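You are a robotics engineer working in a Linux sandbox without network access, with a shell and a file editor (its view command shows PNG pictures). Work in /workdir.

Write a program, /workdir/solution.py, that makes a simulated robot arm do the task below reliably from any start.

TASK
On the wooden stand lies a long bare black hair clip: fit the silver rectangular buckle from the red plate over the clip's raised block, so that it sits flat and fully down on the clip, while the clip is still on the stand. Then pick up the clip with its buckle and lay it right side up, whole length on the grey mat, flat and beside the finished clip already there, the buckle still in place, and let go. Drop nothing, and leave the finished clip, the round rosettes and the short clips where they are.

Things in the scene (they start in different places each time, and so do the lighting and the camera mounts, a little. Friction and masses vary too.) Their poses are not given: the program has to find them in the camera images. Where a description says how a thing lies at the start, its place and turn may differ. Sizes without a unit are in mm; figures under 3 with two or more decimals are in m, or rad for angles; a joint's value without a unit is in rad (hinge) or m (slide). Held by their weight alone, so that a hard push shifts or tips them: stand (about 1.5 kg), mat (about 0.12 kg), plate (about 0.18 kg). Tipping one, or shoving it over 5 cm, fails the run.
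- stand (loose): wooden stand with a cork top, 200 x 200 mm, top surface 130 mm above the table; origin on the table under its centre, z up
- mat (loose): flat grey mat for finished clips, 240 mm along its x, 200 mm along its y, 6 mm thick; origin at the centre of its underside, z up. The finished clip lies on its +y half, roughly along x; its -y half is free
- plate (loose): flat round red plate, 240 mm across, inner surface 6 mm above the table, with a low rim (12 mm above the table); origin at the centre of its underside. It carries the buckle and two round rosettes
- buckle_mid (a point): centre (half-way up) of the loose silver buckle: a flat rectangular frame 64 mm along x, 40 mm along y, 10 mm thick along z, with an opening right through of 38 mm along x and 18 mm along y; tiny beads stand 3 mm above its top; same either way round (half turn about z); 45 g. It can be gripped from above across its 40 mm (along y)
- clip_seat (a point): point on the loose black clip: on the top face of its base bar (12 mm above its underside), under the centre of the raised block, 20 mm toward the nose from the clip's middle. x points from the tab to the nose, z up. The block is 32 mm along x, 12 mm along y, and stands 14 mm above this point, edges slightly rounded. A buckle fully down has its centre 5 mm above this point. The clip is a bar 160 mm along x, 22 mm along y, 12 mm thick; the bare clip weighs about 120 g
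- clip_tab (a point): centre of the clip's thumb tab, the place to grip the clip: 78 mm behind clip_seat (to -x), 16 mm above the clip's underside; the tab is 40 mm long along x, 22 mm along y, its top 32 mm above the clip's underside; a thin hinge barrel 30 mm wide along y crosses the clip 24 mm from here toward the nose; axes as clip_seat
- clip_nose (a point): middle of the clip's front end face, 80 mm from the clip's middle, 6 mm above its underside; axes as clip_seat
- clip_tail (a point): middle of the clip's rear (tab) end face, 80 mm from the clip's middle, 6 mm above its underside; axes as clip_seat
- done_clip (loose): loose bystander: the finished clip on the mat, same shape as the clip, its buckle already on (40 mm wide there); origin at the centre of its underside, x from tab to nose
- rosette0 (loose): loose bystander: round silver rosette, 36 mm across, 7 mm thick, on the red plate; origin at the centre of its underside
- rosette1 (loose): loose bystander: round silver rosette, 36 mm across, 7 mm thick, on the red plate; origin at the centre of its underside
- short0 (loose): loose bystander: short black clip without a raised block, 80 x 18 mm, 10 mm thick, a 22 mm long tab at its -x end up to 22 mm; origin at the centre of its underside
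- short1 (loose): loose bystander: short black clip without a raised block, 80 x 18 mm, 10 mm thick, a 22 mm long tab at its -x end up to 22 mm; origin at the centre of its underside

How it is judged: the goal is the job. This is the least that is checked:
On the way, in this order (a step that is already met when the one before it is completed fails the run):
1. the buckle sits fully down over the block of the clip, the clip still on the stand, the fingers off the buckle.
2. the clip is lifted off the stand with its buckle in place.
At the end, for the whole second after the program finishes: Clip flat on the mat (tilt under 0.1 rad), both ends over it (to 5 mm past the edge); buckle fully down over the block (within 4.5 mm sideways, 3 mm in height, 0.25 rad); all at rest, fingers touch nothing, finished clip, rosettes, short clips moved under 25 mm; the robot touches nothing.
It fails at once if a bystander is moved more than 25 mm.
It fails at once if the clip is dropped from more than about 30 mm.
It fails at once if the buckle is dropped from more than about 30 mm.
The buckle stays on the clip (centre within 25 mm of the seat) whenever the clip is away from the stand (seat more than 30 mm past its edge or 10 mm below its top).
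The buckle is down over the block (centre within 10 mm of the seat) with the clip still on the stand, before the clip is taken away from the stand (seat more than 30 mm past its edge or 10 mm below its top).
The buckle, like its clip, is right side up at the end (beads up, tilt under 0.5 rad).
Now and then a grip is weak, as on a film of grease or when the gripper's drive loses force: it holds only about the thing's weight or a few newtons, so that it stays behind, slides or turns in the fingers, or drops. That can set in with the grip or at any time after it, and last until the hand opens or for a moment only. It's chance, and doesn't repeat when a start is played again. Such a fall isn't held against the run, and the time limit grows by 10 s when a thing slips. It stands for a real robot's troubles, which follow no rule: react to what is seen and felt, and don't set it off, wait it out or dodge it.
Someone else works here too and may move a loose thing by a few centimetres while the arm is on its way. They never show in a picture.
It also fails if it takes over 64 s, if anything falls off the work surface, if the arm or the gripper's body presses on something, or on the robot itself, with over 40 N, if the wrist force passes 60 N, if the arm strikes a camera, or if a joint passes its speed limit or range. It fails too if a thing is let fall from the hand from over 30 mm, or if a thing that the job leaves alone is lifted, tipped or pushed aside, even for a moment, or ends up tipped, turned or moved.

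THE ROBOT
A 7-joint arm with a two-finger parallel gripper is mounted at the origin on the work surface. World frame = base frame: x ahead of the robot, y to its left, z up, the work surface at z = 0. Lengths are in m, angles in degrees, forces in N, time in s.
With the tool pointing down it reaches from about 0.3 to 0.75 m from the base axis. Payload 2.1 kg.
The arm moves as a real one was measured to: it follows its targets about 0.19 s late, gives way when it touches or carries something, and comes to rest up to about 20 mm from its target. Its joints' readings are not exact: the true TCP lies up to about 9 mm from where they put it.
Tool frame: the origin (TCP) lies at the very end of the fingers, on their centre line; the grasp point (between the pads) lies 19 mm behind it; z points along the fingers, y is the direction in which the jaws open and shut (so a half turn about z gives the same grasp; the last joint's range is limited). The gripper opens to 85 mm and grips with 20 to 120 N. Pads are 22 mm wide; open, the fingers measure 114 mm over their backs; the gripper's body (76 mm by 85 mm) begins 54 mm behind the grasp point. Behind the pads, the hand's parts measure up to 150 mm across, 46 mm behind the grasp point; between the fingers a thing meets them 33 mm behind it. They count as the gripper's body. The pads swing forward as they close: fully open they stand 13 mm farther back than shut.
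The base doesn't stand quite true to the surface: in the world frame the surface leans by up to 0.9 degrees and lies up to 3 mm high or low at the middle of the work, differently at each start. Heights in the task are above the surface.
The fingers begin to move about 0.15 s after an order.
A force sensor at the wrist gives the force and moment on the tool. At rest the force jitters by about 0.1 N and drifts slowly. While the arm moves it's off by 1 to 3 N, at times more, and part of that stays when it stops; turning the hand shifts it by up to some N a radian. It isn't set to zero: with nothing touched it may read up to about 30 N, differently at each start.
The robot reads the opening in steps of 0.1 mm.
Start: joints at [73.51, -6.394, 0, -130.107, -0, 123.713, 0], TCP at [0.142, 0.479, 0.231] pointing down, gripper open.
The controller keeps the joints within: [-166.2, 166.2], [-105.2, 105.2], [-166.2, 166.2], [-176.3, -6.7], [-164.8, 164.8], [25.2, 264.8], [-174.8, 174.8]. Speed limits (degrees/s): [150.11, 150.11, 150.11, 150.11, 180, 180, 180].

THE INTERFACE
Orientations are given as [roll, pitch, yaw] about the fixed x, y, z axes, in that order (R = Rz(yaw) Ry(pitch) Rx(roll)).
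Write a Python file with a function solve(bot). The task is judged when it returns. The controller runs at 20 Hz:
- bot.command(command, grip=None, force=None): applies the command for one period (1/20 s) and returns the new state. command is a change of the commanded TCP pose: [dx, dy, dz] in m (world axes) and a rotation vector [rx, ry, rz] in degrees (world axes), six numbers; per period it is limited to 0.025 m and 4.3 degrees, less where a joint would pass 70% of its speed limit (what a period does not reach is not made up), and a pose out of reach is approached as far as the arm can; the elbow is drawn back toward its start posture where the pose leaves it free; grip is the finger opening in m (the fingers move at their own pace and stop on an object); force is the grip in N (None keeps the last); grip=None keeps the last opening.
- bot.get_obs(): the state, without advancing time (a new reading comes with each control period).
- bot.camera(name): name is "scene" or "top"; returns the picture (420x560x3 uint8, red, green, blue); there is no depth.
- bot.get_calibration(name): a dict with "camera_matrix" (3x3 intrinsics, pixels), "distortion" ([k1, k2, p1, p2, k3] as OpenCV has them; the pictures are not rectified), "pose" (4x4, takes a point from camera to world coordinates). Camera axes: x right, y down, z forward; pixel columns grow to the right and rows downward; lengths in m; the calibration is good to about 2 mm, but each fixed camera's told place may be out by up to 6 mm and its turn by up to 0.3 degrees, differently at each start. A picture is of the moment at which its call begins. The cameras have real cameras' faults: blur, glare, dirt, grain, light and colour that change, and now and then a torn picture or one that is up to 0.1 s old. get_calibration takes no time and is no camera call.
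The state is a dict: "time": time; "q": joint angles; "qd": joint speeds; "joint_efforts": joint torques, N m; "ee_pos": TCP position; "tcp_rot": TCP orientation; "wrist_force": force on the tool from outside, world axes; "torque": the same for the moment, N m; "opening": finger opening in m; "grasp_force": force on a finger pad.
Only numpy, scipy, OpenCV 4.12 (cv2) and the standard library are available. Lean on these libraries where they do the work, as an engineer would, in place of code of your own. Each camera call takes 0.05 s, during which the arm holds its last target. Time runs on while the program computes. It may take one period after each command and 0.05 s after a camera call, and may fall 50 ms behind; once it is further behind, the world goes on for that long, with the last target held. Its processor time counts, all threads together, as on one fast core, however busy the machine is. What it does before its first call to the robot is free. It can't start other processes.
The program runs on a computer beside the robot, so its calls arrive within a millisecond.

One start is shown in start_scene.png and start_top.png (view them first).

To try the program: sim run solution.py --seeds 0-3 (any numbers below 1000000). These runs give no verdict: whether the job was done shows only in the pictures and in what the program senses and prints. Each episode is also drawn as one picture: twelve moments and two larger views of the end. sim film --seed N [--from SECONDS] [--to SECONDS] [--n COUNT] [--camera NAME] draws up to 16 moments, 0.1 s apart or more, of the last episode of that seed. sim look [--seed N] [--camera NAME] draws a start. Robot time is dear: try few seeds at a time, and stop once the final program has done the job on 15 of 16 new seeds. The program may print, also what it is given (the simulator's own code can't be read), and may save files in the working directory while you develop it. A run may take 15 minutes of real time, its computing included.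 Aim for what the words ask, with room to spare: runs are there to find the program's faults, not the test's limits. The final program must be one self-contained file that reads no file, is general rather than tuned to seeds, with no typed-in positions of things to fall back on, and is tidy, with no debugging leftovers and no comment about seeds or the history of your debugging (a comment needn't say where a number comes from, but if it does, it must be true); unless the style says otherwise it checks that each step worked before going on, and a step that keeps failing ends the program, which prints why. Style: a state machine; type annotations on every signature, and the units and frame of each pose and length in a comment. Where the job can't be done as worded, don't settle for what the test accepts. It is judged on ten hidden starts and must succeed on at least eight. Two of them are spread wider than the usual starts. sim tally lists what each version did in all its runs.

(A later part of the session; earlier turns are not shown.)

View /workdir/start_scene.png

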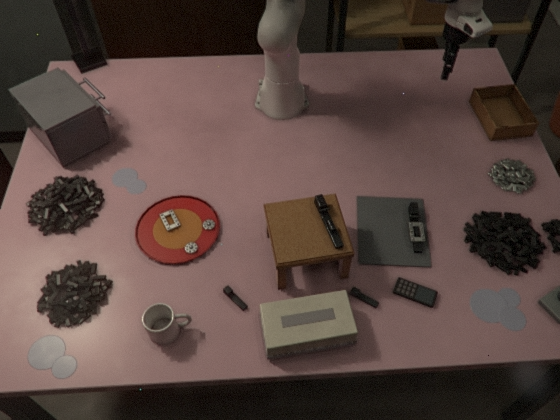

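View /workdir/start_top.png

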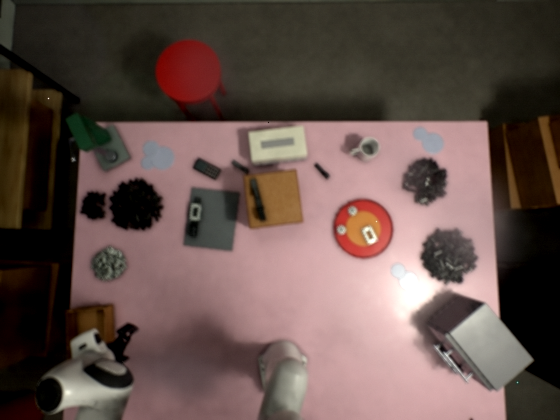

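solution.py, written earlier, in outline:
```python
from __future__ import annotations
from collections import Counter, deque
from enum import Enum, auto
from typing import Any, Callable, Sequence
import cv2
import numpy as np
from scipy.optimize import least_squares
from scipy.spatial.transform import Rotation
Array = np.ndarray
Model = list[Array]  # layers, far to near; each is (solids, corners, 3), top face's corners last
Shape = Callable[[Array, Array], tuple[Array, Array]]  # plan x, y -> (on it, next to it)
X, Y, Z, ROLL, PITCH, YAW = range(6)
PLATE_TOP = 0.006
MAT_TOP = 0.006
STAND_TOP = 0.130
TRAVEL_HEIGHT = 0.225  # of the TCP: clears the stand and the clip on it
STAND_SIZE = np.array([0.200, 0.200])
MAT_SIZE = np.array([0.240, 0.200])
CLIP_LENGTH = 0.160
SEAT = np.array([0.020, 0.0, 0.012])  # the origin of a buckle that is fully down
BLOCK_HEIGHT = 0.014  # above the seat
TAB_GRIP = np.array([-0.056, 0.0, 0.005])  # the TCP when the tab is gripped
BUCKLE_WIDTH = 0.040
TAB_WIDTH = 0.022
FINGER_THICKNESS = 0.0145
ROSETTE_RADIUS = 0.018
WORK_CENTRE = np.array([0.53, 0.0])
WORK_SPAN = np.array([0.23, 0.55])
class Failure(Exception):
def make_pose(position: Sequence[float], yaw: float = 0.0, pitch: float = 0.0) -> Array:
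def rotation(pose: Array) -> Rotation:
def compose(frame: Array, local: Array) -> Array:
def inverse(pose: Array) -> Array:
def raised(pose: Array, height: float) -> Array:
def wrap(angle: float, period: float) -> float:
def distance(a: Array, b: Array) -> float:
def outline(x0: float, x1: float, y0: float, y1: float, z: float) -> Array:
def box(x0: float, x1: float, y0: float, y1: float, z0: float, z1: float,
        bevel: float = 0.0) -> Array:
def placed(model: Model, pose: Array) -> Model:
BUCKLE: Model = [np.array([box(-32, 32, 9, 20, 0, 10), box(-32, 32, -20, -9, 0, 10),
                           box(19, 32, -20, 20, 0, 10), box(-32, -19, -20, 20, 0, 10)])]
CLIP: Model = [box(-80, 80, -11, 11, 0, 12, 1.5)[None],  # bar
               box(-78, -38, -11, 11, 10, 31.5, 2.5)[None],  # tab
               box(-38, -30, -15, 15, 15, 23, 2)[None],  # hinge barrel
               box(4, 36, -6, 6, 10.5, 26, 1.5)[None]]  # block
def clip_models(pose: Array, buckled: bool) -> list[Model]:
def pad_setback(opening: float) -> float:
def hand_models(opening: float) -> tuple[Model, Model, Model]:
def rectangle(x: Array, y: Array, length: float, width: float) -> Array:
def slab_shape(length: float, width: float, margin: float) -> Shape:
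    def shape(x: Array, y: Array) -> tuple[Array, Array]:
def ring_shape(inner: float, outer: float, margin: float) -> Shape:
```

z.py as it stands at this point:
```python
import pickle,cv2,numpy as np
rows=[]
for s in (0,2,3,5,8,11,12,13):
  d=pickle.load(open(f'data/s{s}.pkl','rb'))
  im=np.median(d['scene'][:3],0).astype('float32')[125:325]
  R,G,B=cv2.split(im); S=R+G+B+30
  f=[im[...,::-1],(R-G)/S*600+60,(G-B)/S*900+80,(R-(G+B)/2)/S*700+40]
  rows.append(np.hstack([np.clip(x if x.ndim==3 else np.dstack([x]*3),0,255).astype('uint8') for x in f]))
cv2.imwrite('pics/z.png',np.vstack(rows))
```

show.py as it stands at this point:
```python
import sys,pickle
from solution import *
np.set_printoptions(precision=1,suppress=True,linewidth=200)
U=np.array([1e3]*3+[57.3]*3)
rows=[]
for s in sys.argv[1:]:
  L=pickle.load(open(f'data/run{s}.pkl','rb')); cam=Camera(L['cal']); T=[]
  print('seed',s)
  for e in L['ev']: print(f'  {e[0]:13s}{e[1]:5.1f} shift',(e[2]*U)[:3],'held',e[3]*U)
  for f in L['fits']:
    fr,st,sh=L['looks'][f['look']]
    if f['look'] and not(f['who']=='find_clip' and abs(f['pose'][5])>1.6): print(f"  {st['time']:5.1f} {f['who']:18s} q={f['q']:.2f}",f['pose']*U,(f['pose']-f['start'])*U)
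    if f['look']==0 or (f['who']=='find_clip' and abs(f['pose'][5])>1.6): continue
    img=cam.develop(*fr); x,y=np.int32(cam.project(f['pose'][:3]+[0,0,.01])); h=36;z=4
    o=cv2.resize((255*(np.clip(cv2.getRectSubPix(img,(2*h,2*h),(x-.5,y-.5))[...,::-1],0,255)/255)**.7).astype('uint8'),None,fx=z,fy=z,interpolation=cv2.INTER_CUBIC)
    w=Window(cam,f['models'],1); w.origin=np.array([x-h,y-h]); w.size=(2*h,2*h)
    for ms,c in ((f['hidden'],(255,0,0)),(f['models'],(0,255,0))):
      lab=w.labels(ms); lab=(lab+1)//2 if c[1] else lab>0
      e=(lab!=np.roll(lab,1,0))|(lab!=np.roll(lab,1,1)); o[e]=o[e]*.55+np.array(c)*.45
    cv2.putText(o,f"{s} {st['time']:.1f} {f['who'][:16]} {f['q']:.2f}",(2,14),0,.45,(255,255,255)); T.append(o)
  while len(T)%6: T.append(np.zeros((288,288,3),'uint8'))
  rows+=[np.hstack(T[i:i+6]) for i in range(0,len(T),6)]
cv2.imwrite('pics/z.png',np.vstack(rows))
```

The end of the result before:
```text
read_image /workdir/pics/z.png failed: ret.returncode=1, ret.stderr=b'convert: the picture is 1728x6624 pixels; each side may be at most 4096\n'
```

```bash
cd /workdir; cat > show2.py <<'E'
import sys,pickle
from solution import *
def tile(cam,fr,f,txt,h=26,z=4,zoom=1.5):
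    img=cam.develop(*fr); x,y=np.int32(cam.project(f['pose'][:3]+[0,0,.01]))
    o=cv2.resize((255*(np.clip(cv2.getRectSubPix(img,(2*h,2*h),(x-.5,y-.5))[...,::-1],0,255)/255)**.7).astype('uint8'),None,fx=z*zoom,fy=z*zoom,interpolation=cv2.INTER_CUBIC)
    w=Window(cam,f['models'],1); w.origin=np.array([x-h,y-h]); w.size=(2*h,2*h); w.OVERSAMPLE=int(z*zoom)
    for ms,c in ((f['hidden'],(255,80,0)),(f['models'],(0,255,0))):
      lab=w.labels(ms); lab=lab if c[1]>100 else lab>0
      e=(lab!=np.roll(lab,1,0))|(lab!=np.roll(lab,1,1)); o[e]=o[e]*.6+np.array(c)*.4
    cv2.putText(o,txt,(2,14),0,.45,(255,255,255)); return o
def sheet(T,n=6,name='pics/z.png'):
    while len(T)%n: T.append(T[0]*0)
    cv2.imwrite(name,np.vstack([np.hstack(T[i:i+n]) for i in range(0,len(T),n)]))
if __name__=='__main__':
  T=[]
  for s in sys.argv[3:]:
    L=pickle.load(open(f'data/run{s}.pkl','rb')); cam=Camera(L['cal']); k=0
    for f in L['fits']:
      fr,st,sh=L['looks'][f['look']]
      if f['who'] in sys.argv[1] and k<int(sys.argv[2]):
        k+=1; T.append(tile(cam,fr,f,f"{s} {st['time']:.1f} {f['who'][:16]} {f['q']:.2f}",*((26,4,1.5) if 'register' in sys.argv[1] else (39,4,1))))
  sheet(T)
E
python3 show2.py register_buckle 12 2 3 4
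```

View /workdir/pics/z.png

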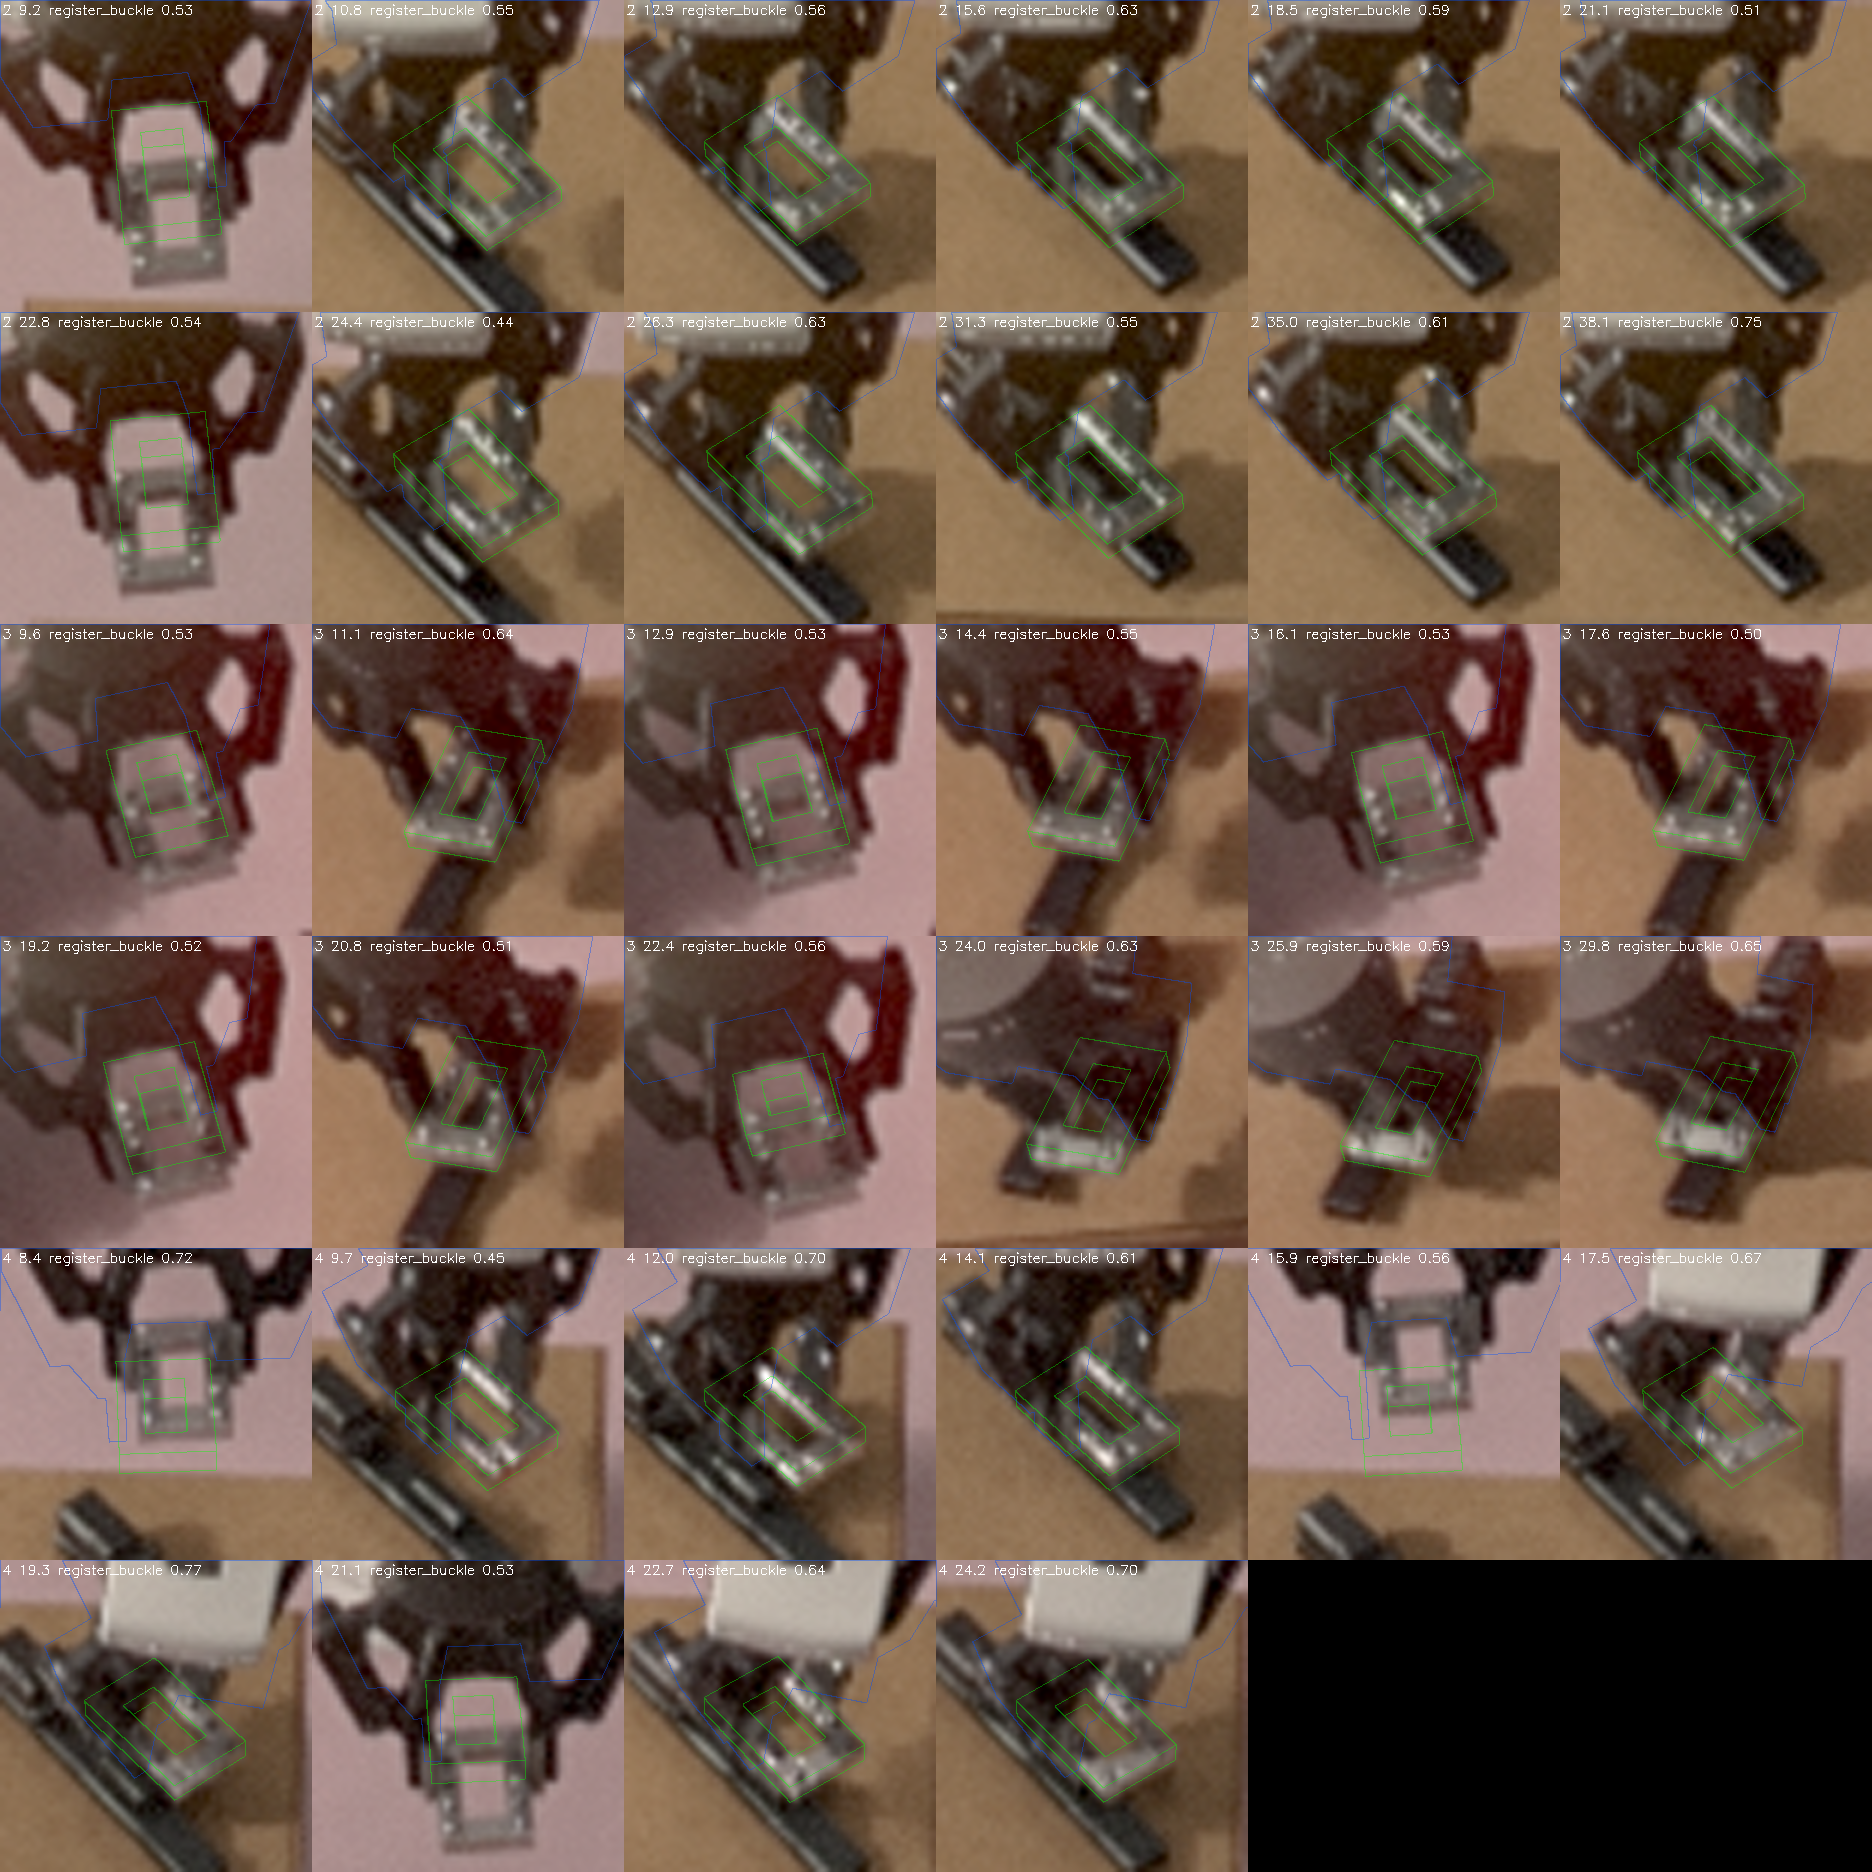

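```bash
cd /workdir; cat > t6.py <<'E'
from show2 import *
rows=[]
for s,t in ((2,12.9),(2,10.8),(3,11.1),(4,12.0),(0,14.6),(1,14.6)):
    L=pickle.load(open(f'data/run{s}.pkl','rb')); cam=Camera(L['cal'])
    f=[f for f in L['fits'] if f['who']=='register_buckle' and abs(L['looks'][f['look']][1]['time']-t)<.1][0]
    img=cam.develop(*L['looks'][f['look']][0]); x,y=np.int32(cam.project(f['pose'][:3])); h=24
    c=img[y-h:y+h,x-h:x+h]; R,G,B=cv2.split(c)
    lin=(np.maximum(c,0)/100)**2.2*100
    ch=[c[...,::-1]*1.5,B*2,(R-B)*3+20,(G-B)*5+40,(R-B)/(R+B+40)*600+20,(R-1.15*B)*3+50]
    rows.append(np.hstack([cv2.resize(np.clip(a if a.ndim==3 else np.dstack([a]*3),0,255).astype('uint8'),None,fx=6.5,fy=6.5,interpolation=cv2.INTER_CUBIC) for a in ch]))
cv2.imwrite('pics/z.png',np.vstack(rows))
E
python3 t6.py
```

View /workdir/pics/z.png

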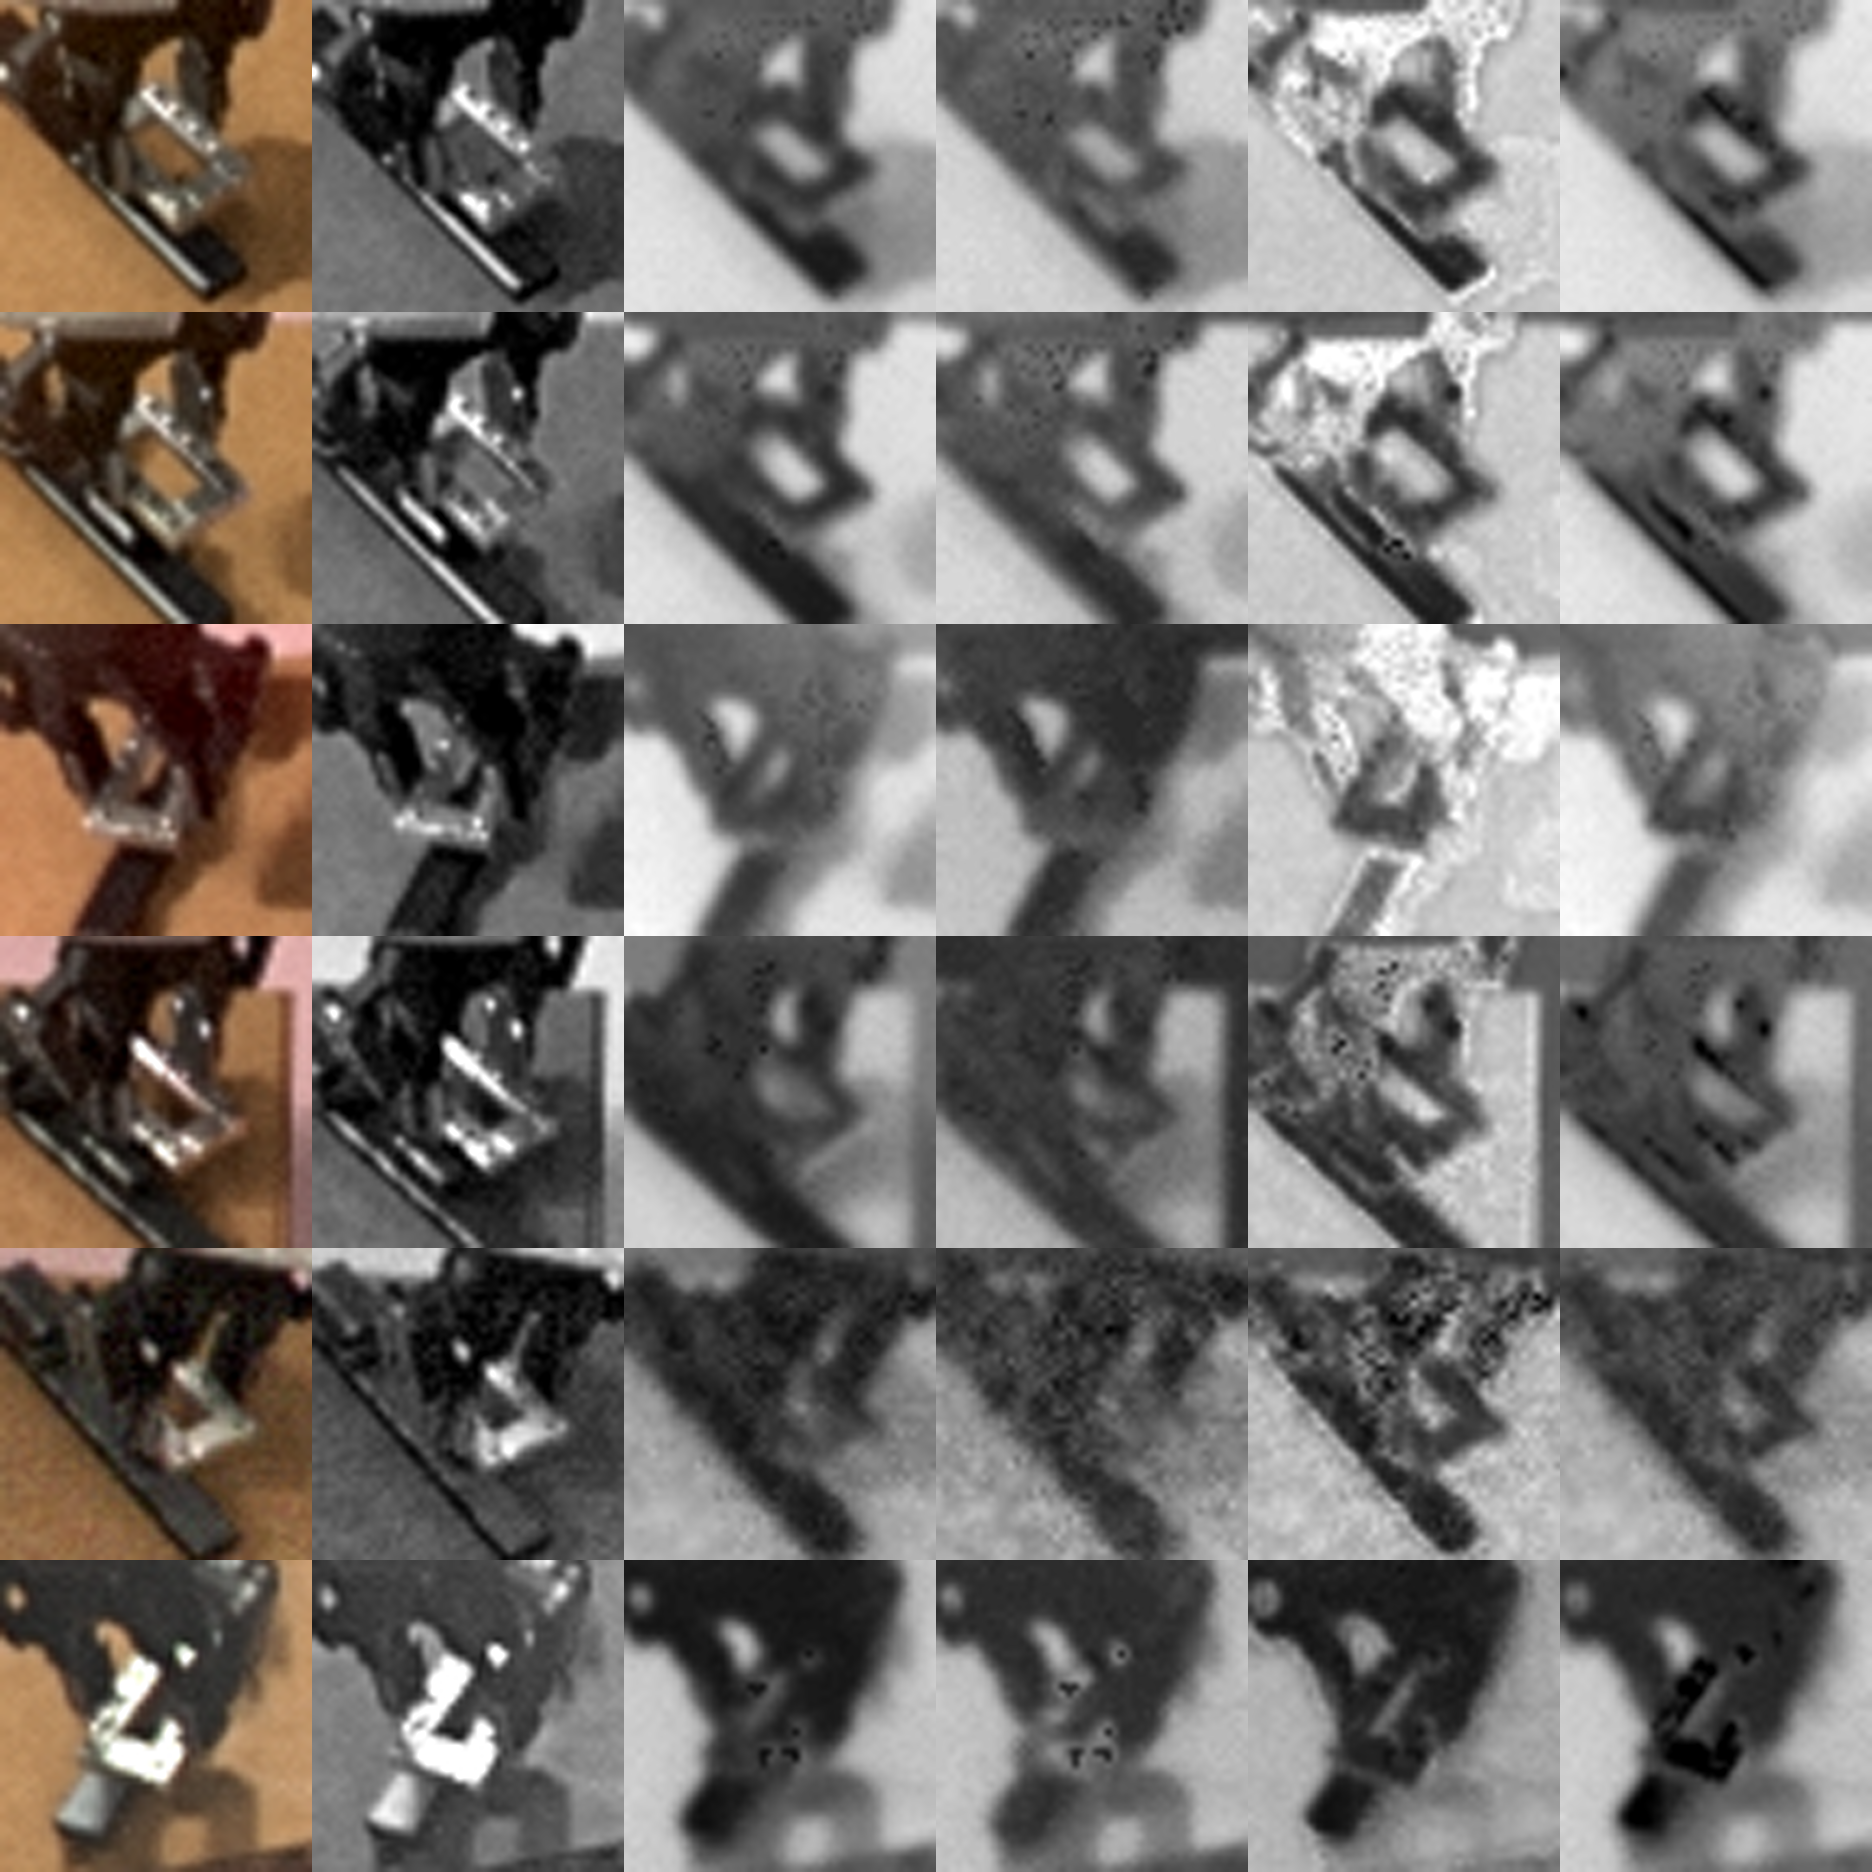

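```bash
cd /workdir; cat > t7.py <<'E'
from show2 import *
import solution, types
from multiprocessing import Pool
np.set_printoptions(precision=1,suppress=True,linewidth=220)
cv2.setNumThreads(1)
def job_at(L,look,shift,held,clip):
    j=Job.__new__(Job); j.camera=Camera(L['cal']); j.arm=Arm.__new__(Arm); j.arm.state=L['looks'][look][1]; j.shift=shift.copy(); j.held=held.copy(); j.clip=clip
    return j,Picture(j.camera,j.camera.develop(*L['looks'][look][0]))
def one(a):
    s,tmax=a
    L=pickle.load(open(f'data/run{s}.pkl','rb')); out=[];T=[]
    e0=[e for e in L['ev'] if e[0]=='view_clip'][0]; e1=[e for e in L['ev'] if e[0]=='fit_buckle'][0]
    shift=e0[2].copy(); shift[2]=e1[2][2] if s<3 else e0[2][2]; held=e0[3]
    for f in L['fits']:
        t=L['looks'][f['look']][1]['time']
        if f['who']!='register_buckle' or t>tmax: continue
        r=[t,f['pose'][2]*1e3]
        for v in range(4):
            j,p=job_at(L,f['look'],shift,held,e1[4])
            ratio=300*(p.red-p.blue)/(p.red+p.blue+40)
            ms=j.hand_in_view()
            j.shift+=p.snap(-ratio+.5*p.blue,BUCKLE,compose(j.hand,j.held),ms[1:])
            far,near,body=j.hand_in_view(); ex=compose(j.hand,j.held)
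            col=[ratio,cv2.merge([ratio,.3*p.blue]),ratio,cv2.merge([ratio,.3*p.blue])][v]
            hid,beh=([near,body],[placed(CLIP,j.clip),far]) if v<2 else ([near,body,far],[placed(CLIP,j.clip)])
            seen,q=p.fit(col,lambda x:[placed(BUCKLE,x)],ex,(X,Y),hid,beh)
            r+=[*((j.shift+seen-ex)[:2]*1e3),q*100]
            if v==1:T.append(tile(j.camera,L['looks'][f['look']][0],dict(pose=seen,models=[placed(BUCKLE,seen)],hidden=hid),f'{s} {t:.1f} {q:.2f}'))
        out.append(r)
    return s,np.array(out),T[:12]
if __name__=='__main__':
  TT=[]
  for s,o,T in Pool(4).map(one,[(0,15),(1,15),(2,70),(3,22),(4,15)]): print(s);print(o);TT+=T
  sheet(TT)
E
OMP_NUM_THREADS=1 python3 t7.py
```

View /workdir/pics/z.png

```text
0
[[ 12.6 181.3 -21.   12.1  91.3 -20.8  12.1  90.9 -21.5  12.1  90.6 -20.7  12.1  90.6]
 [ 14.6 156.  -23.4  12.6  96.1 -23.3  12.4  95.5 -23.6  12.8  97.4 -23.4  12.7  96.8]]
1
[[ 12.6 180.5   8.8   6.9  95.2   7.4   7.1  90.2   9.9   7.   96.   10.4   6.8  92. ]
 [ 14.6 156.   10.    7.2  94.7  10.1   7.4  91.2   9.8   7.2  96.   10.4   7.3  92.5]]
2
[[  9.2 260.5 -24.1  10.2  58.3 -24.2  10.4  61.3 -24.    7.7  61.6 -23.8   3.6  65.3]
 [ 10.8 175.7   7.5  14.3  95.3   7.7  14.5  93.8   7.9  14.2  95.8   7.7  14.3  94. ]
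 [ 12.9 156.    6.4  14.2  92.9   6.1  14.1  91.3   6.6  14.   94.3   6.7  14.   92.6]
 [ 15.6 155.4   4.8  13.5  91.    4.8  13.6  89.6   4.9  13.5  91.9   5.   13.6  89.8]
 [ 18.5 155.4   4.   13.   91.1   5.   13.1  88.9   3.9  13.   91.7   6.1  13.4  89.2]
 [ 21.1 155.3   4.7  13.9  92.5   4.8  13.9  90.7   4.9  13.7  93.3   5.2  13.9  91. ]
 [ 22.8 262.  -22.9   9.3  56.  -22.6   9.6  51.3 -22.8   5.5  58.  -22.5   5.4  57.1]
 [ 24.4 176.    7.6  12.8  91.4   7.5  12.7  89.1   7.8  12.8  91.4   2.2  11.9  87.7]
 [ 26.3 156.    6.1  13.3  95.1   6.8  13.3  93.7   6.8  13.3  95.9   7.1  13.1  94.1]
 [ 31.3 156.1   7.2  13.7  93.8   7.5  13.8  92.2   7.5  13.7  94.2   7.9  13.8  92.5]
 [ 35.  156.1   4.3  13.2  93.5   4.9  13.1  92.2   4.5  13.   92.9   4.9  13.2  91.3]
 [ 38.1 155.9   3.6  13.6  92.4   4.5  14.   91.2   3.9  13.7  93.5   4.6  13.8  92.3]
 [ 42.  155.1   5.   14.1  90.4   5.3  14.3  88.6   5.4  14.1  91.2   5.2  14.1  88.9]
 [ 43.7 261.9 -24.1  10.9  64.8 -24.   10.4  60.9 -23.9   7.1  65.7 -23.9   7.5  65.3]
 [ 45.2 176.1   7.6  13.7  93.4   7.3  13.6  91.    7.8  13.7  94.5   7.2  13.6  91.9]
 [ 47.2 156.    6.1  13.5  94.8   6.9  13.5  93.4   6.5  13.4  95.9   6.6  13.3  94.2]
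 [ 48.9 261.9 -12.   14.   33.5 -14.5  13.5  30.2 -25.1   5.9  53.8 -24.8   4.8  47.9]
 [ 50.4 176.    7.5  13.8  91.3   7.6  13.8  88.4   7.2  13.5  90.5   7.6  13.6  87. ]
 [ 52.2 156.    6.7  13.7  92.6   7.4  13.9  90.    7.4  13.9  92.8   7.5  13.8  89.9]
 [ 54.  261.9 -25.7  10.8  72.3 -25.4  10.5  67.4 -25.7   7.3  75.4 -25.2   6.8  69.3]
 [ 55.5 175.6   7.7  14.5  96.7   8.2  14.4  94.7   7.8  14.5  97.2   8.2  14.4  95. ]
 [ 57.3 156.    4.8  13.8  93.9   5.1  13.9  91.8   4.8  13.8  94.2   5.2  14.   91.8]
 [ 60.5 155.6   4.6  13.7  91.8   4.8  13.7  90.8   4.6  13.6  92.3   4.7  13.7  91.1]]
3
[[  9.6 260.1 -24.2  -5.7  63.2 -23.8  -5.2  60.8 -23.7  -7.8  70.5 -23.2  -7.6  68.4]
 [ 11.1 176.5  -2.8   9.2  90.4  -2.5   9.1  88.6  -2.8   8.9  91.4  -2.6   8.8  90. ]
 [ 12.9 261.1 -25.   -4.8  61.5 -25.   -4.6  60.7 -24.5  -6.7  68.7 -24.3  -6.1  68.2]
 [ 14.4 176.5  -1.5   9.7  85.6  -1.7   9.7  84.2  -1.9   8.9  88.2  -1.8   8.8  87. ]
 [ 16.1 261.  -25.5  -6.7  61.2 -25.4  -6.   57.4 -24.9  -9.3  66.6 -24.8  -8.4  64.4]
 [ 17.6 176.4  -1.2   9.6  86.7  -1.2   9.4  84.6  -2.1   8.6  89.7  -2.    8.3  88.4]
 [ 19.2 261.  -25.3  -6.6  61.6 -25.2  -6.   58.2 -24.5  -9.2  69.5 -24.4  -8.5  67.8]
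 [ 20.8 176.5  -1.3   9.5  87.6  -1.3   9.4  85.6  -1.4   8.8  89.4  -1.5   8.7  87.9]]
4
[[  8.4 261.1   7.4   2.5  84.4   6.5   0.9  76.5   7.3   1.2  86.    6.6   1.5  77. ]
 [  9.7 175.8 -16.4   4.8  86.7 -17.6   5.   83.3 -17.6   4.9  86.5 -18.5   5.1  83.6]
 [ 12.  156.  -13.7   5.5  92.7 -14.2   5.6  90.6 -13.3   5.5  94.3 -14.1   5.5  91.8]
 [ 14.1 162.7 -11.5   6.5  91.8 -13.    6.   89.5 -11.2   6.5  92.1 -13.    6.   89.3]]
```

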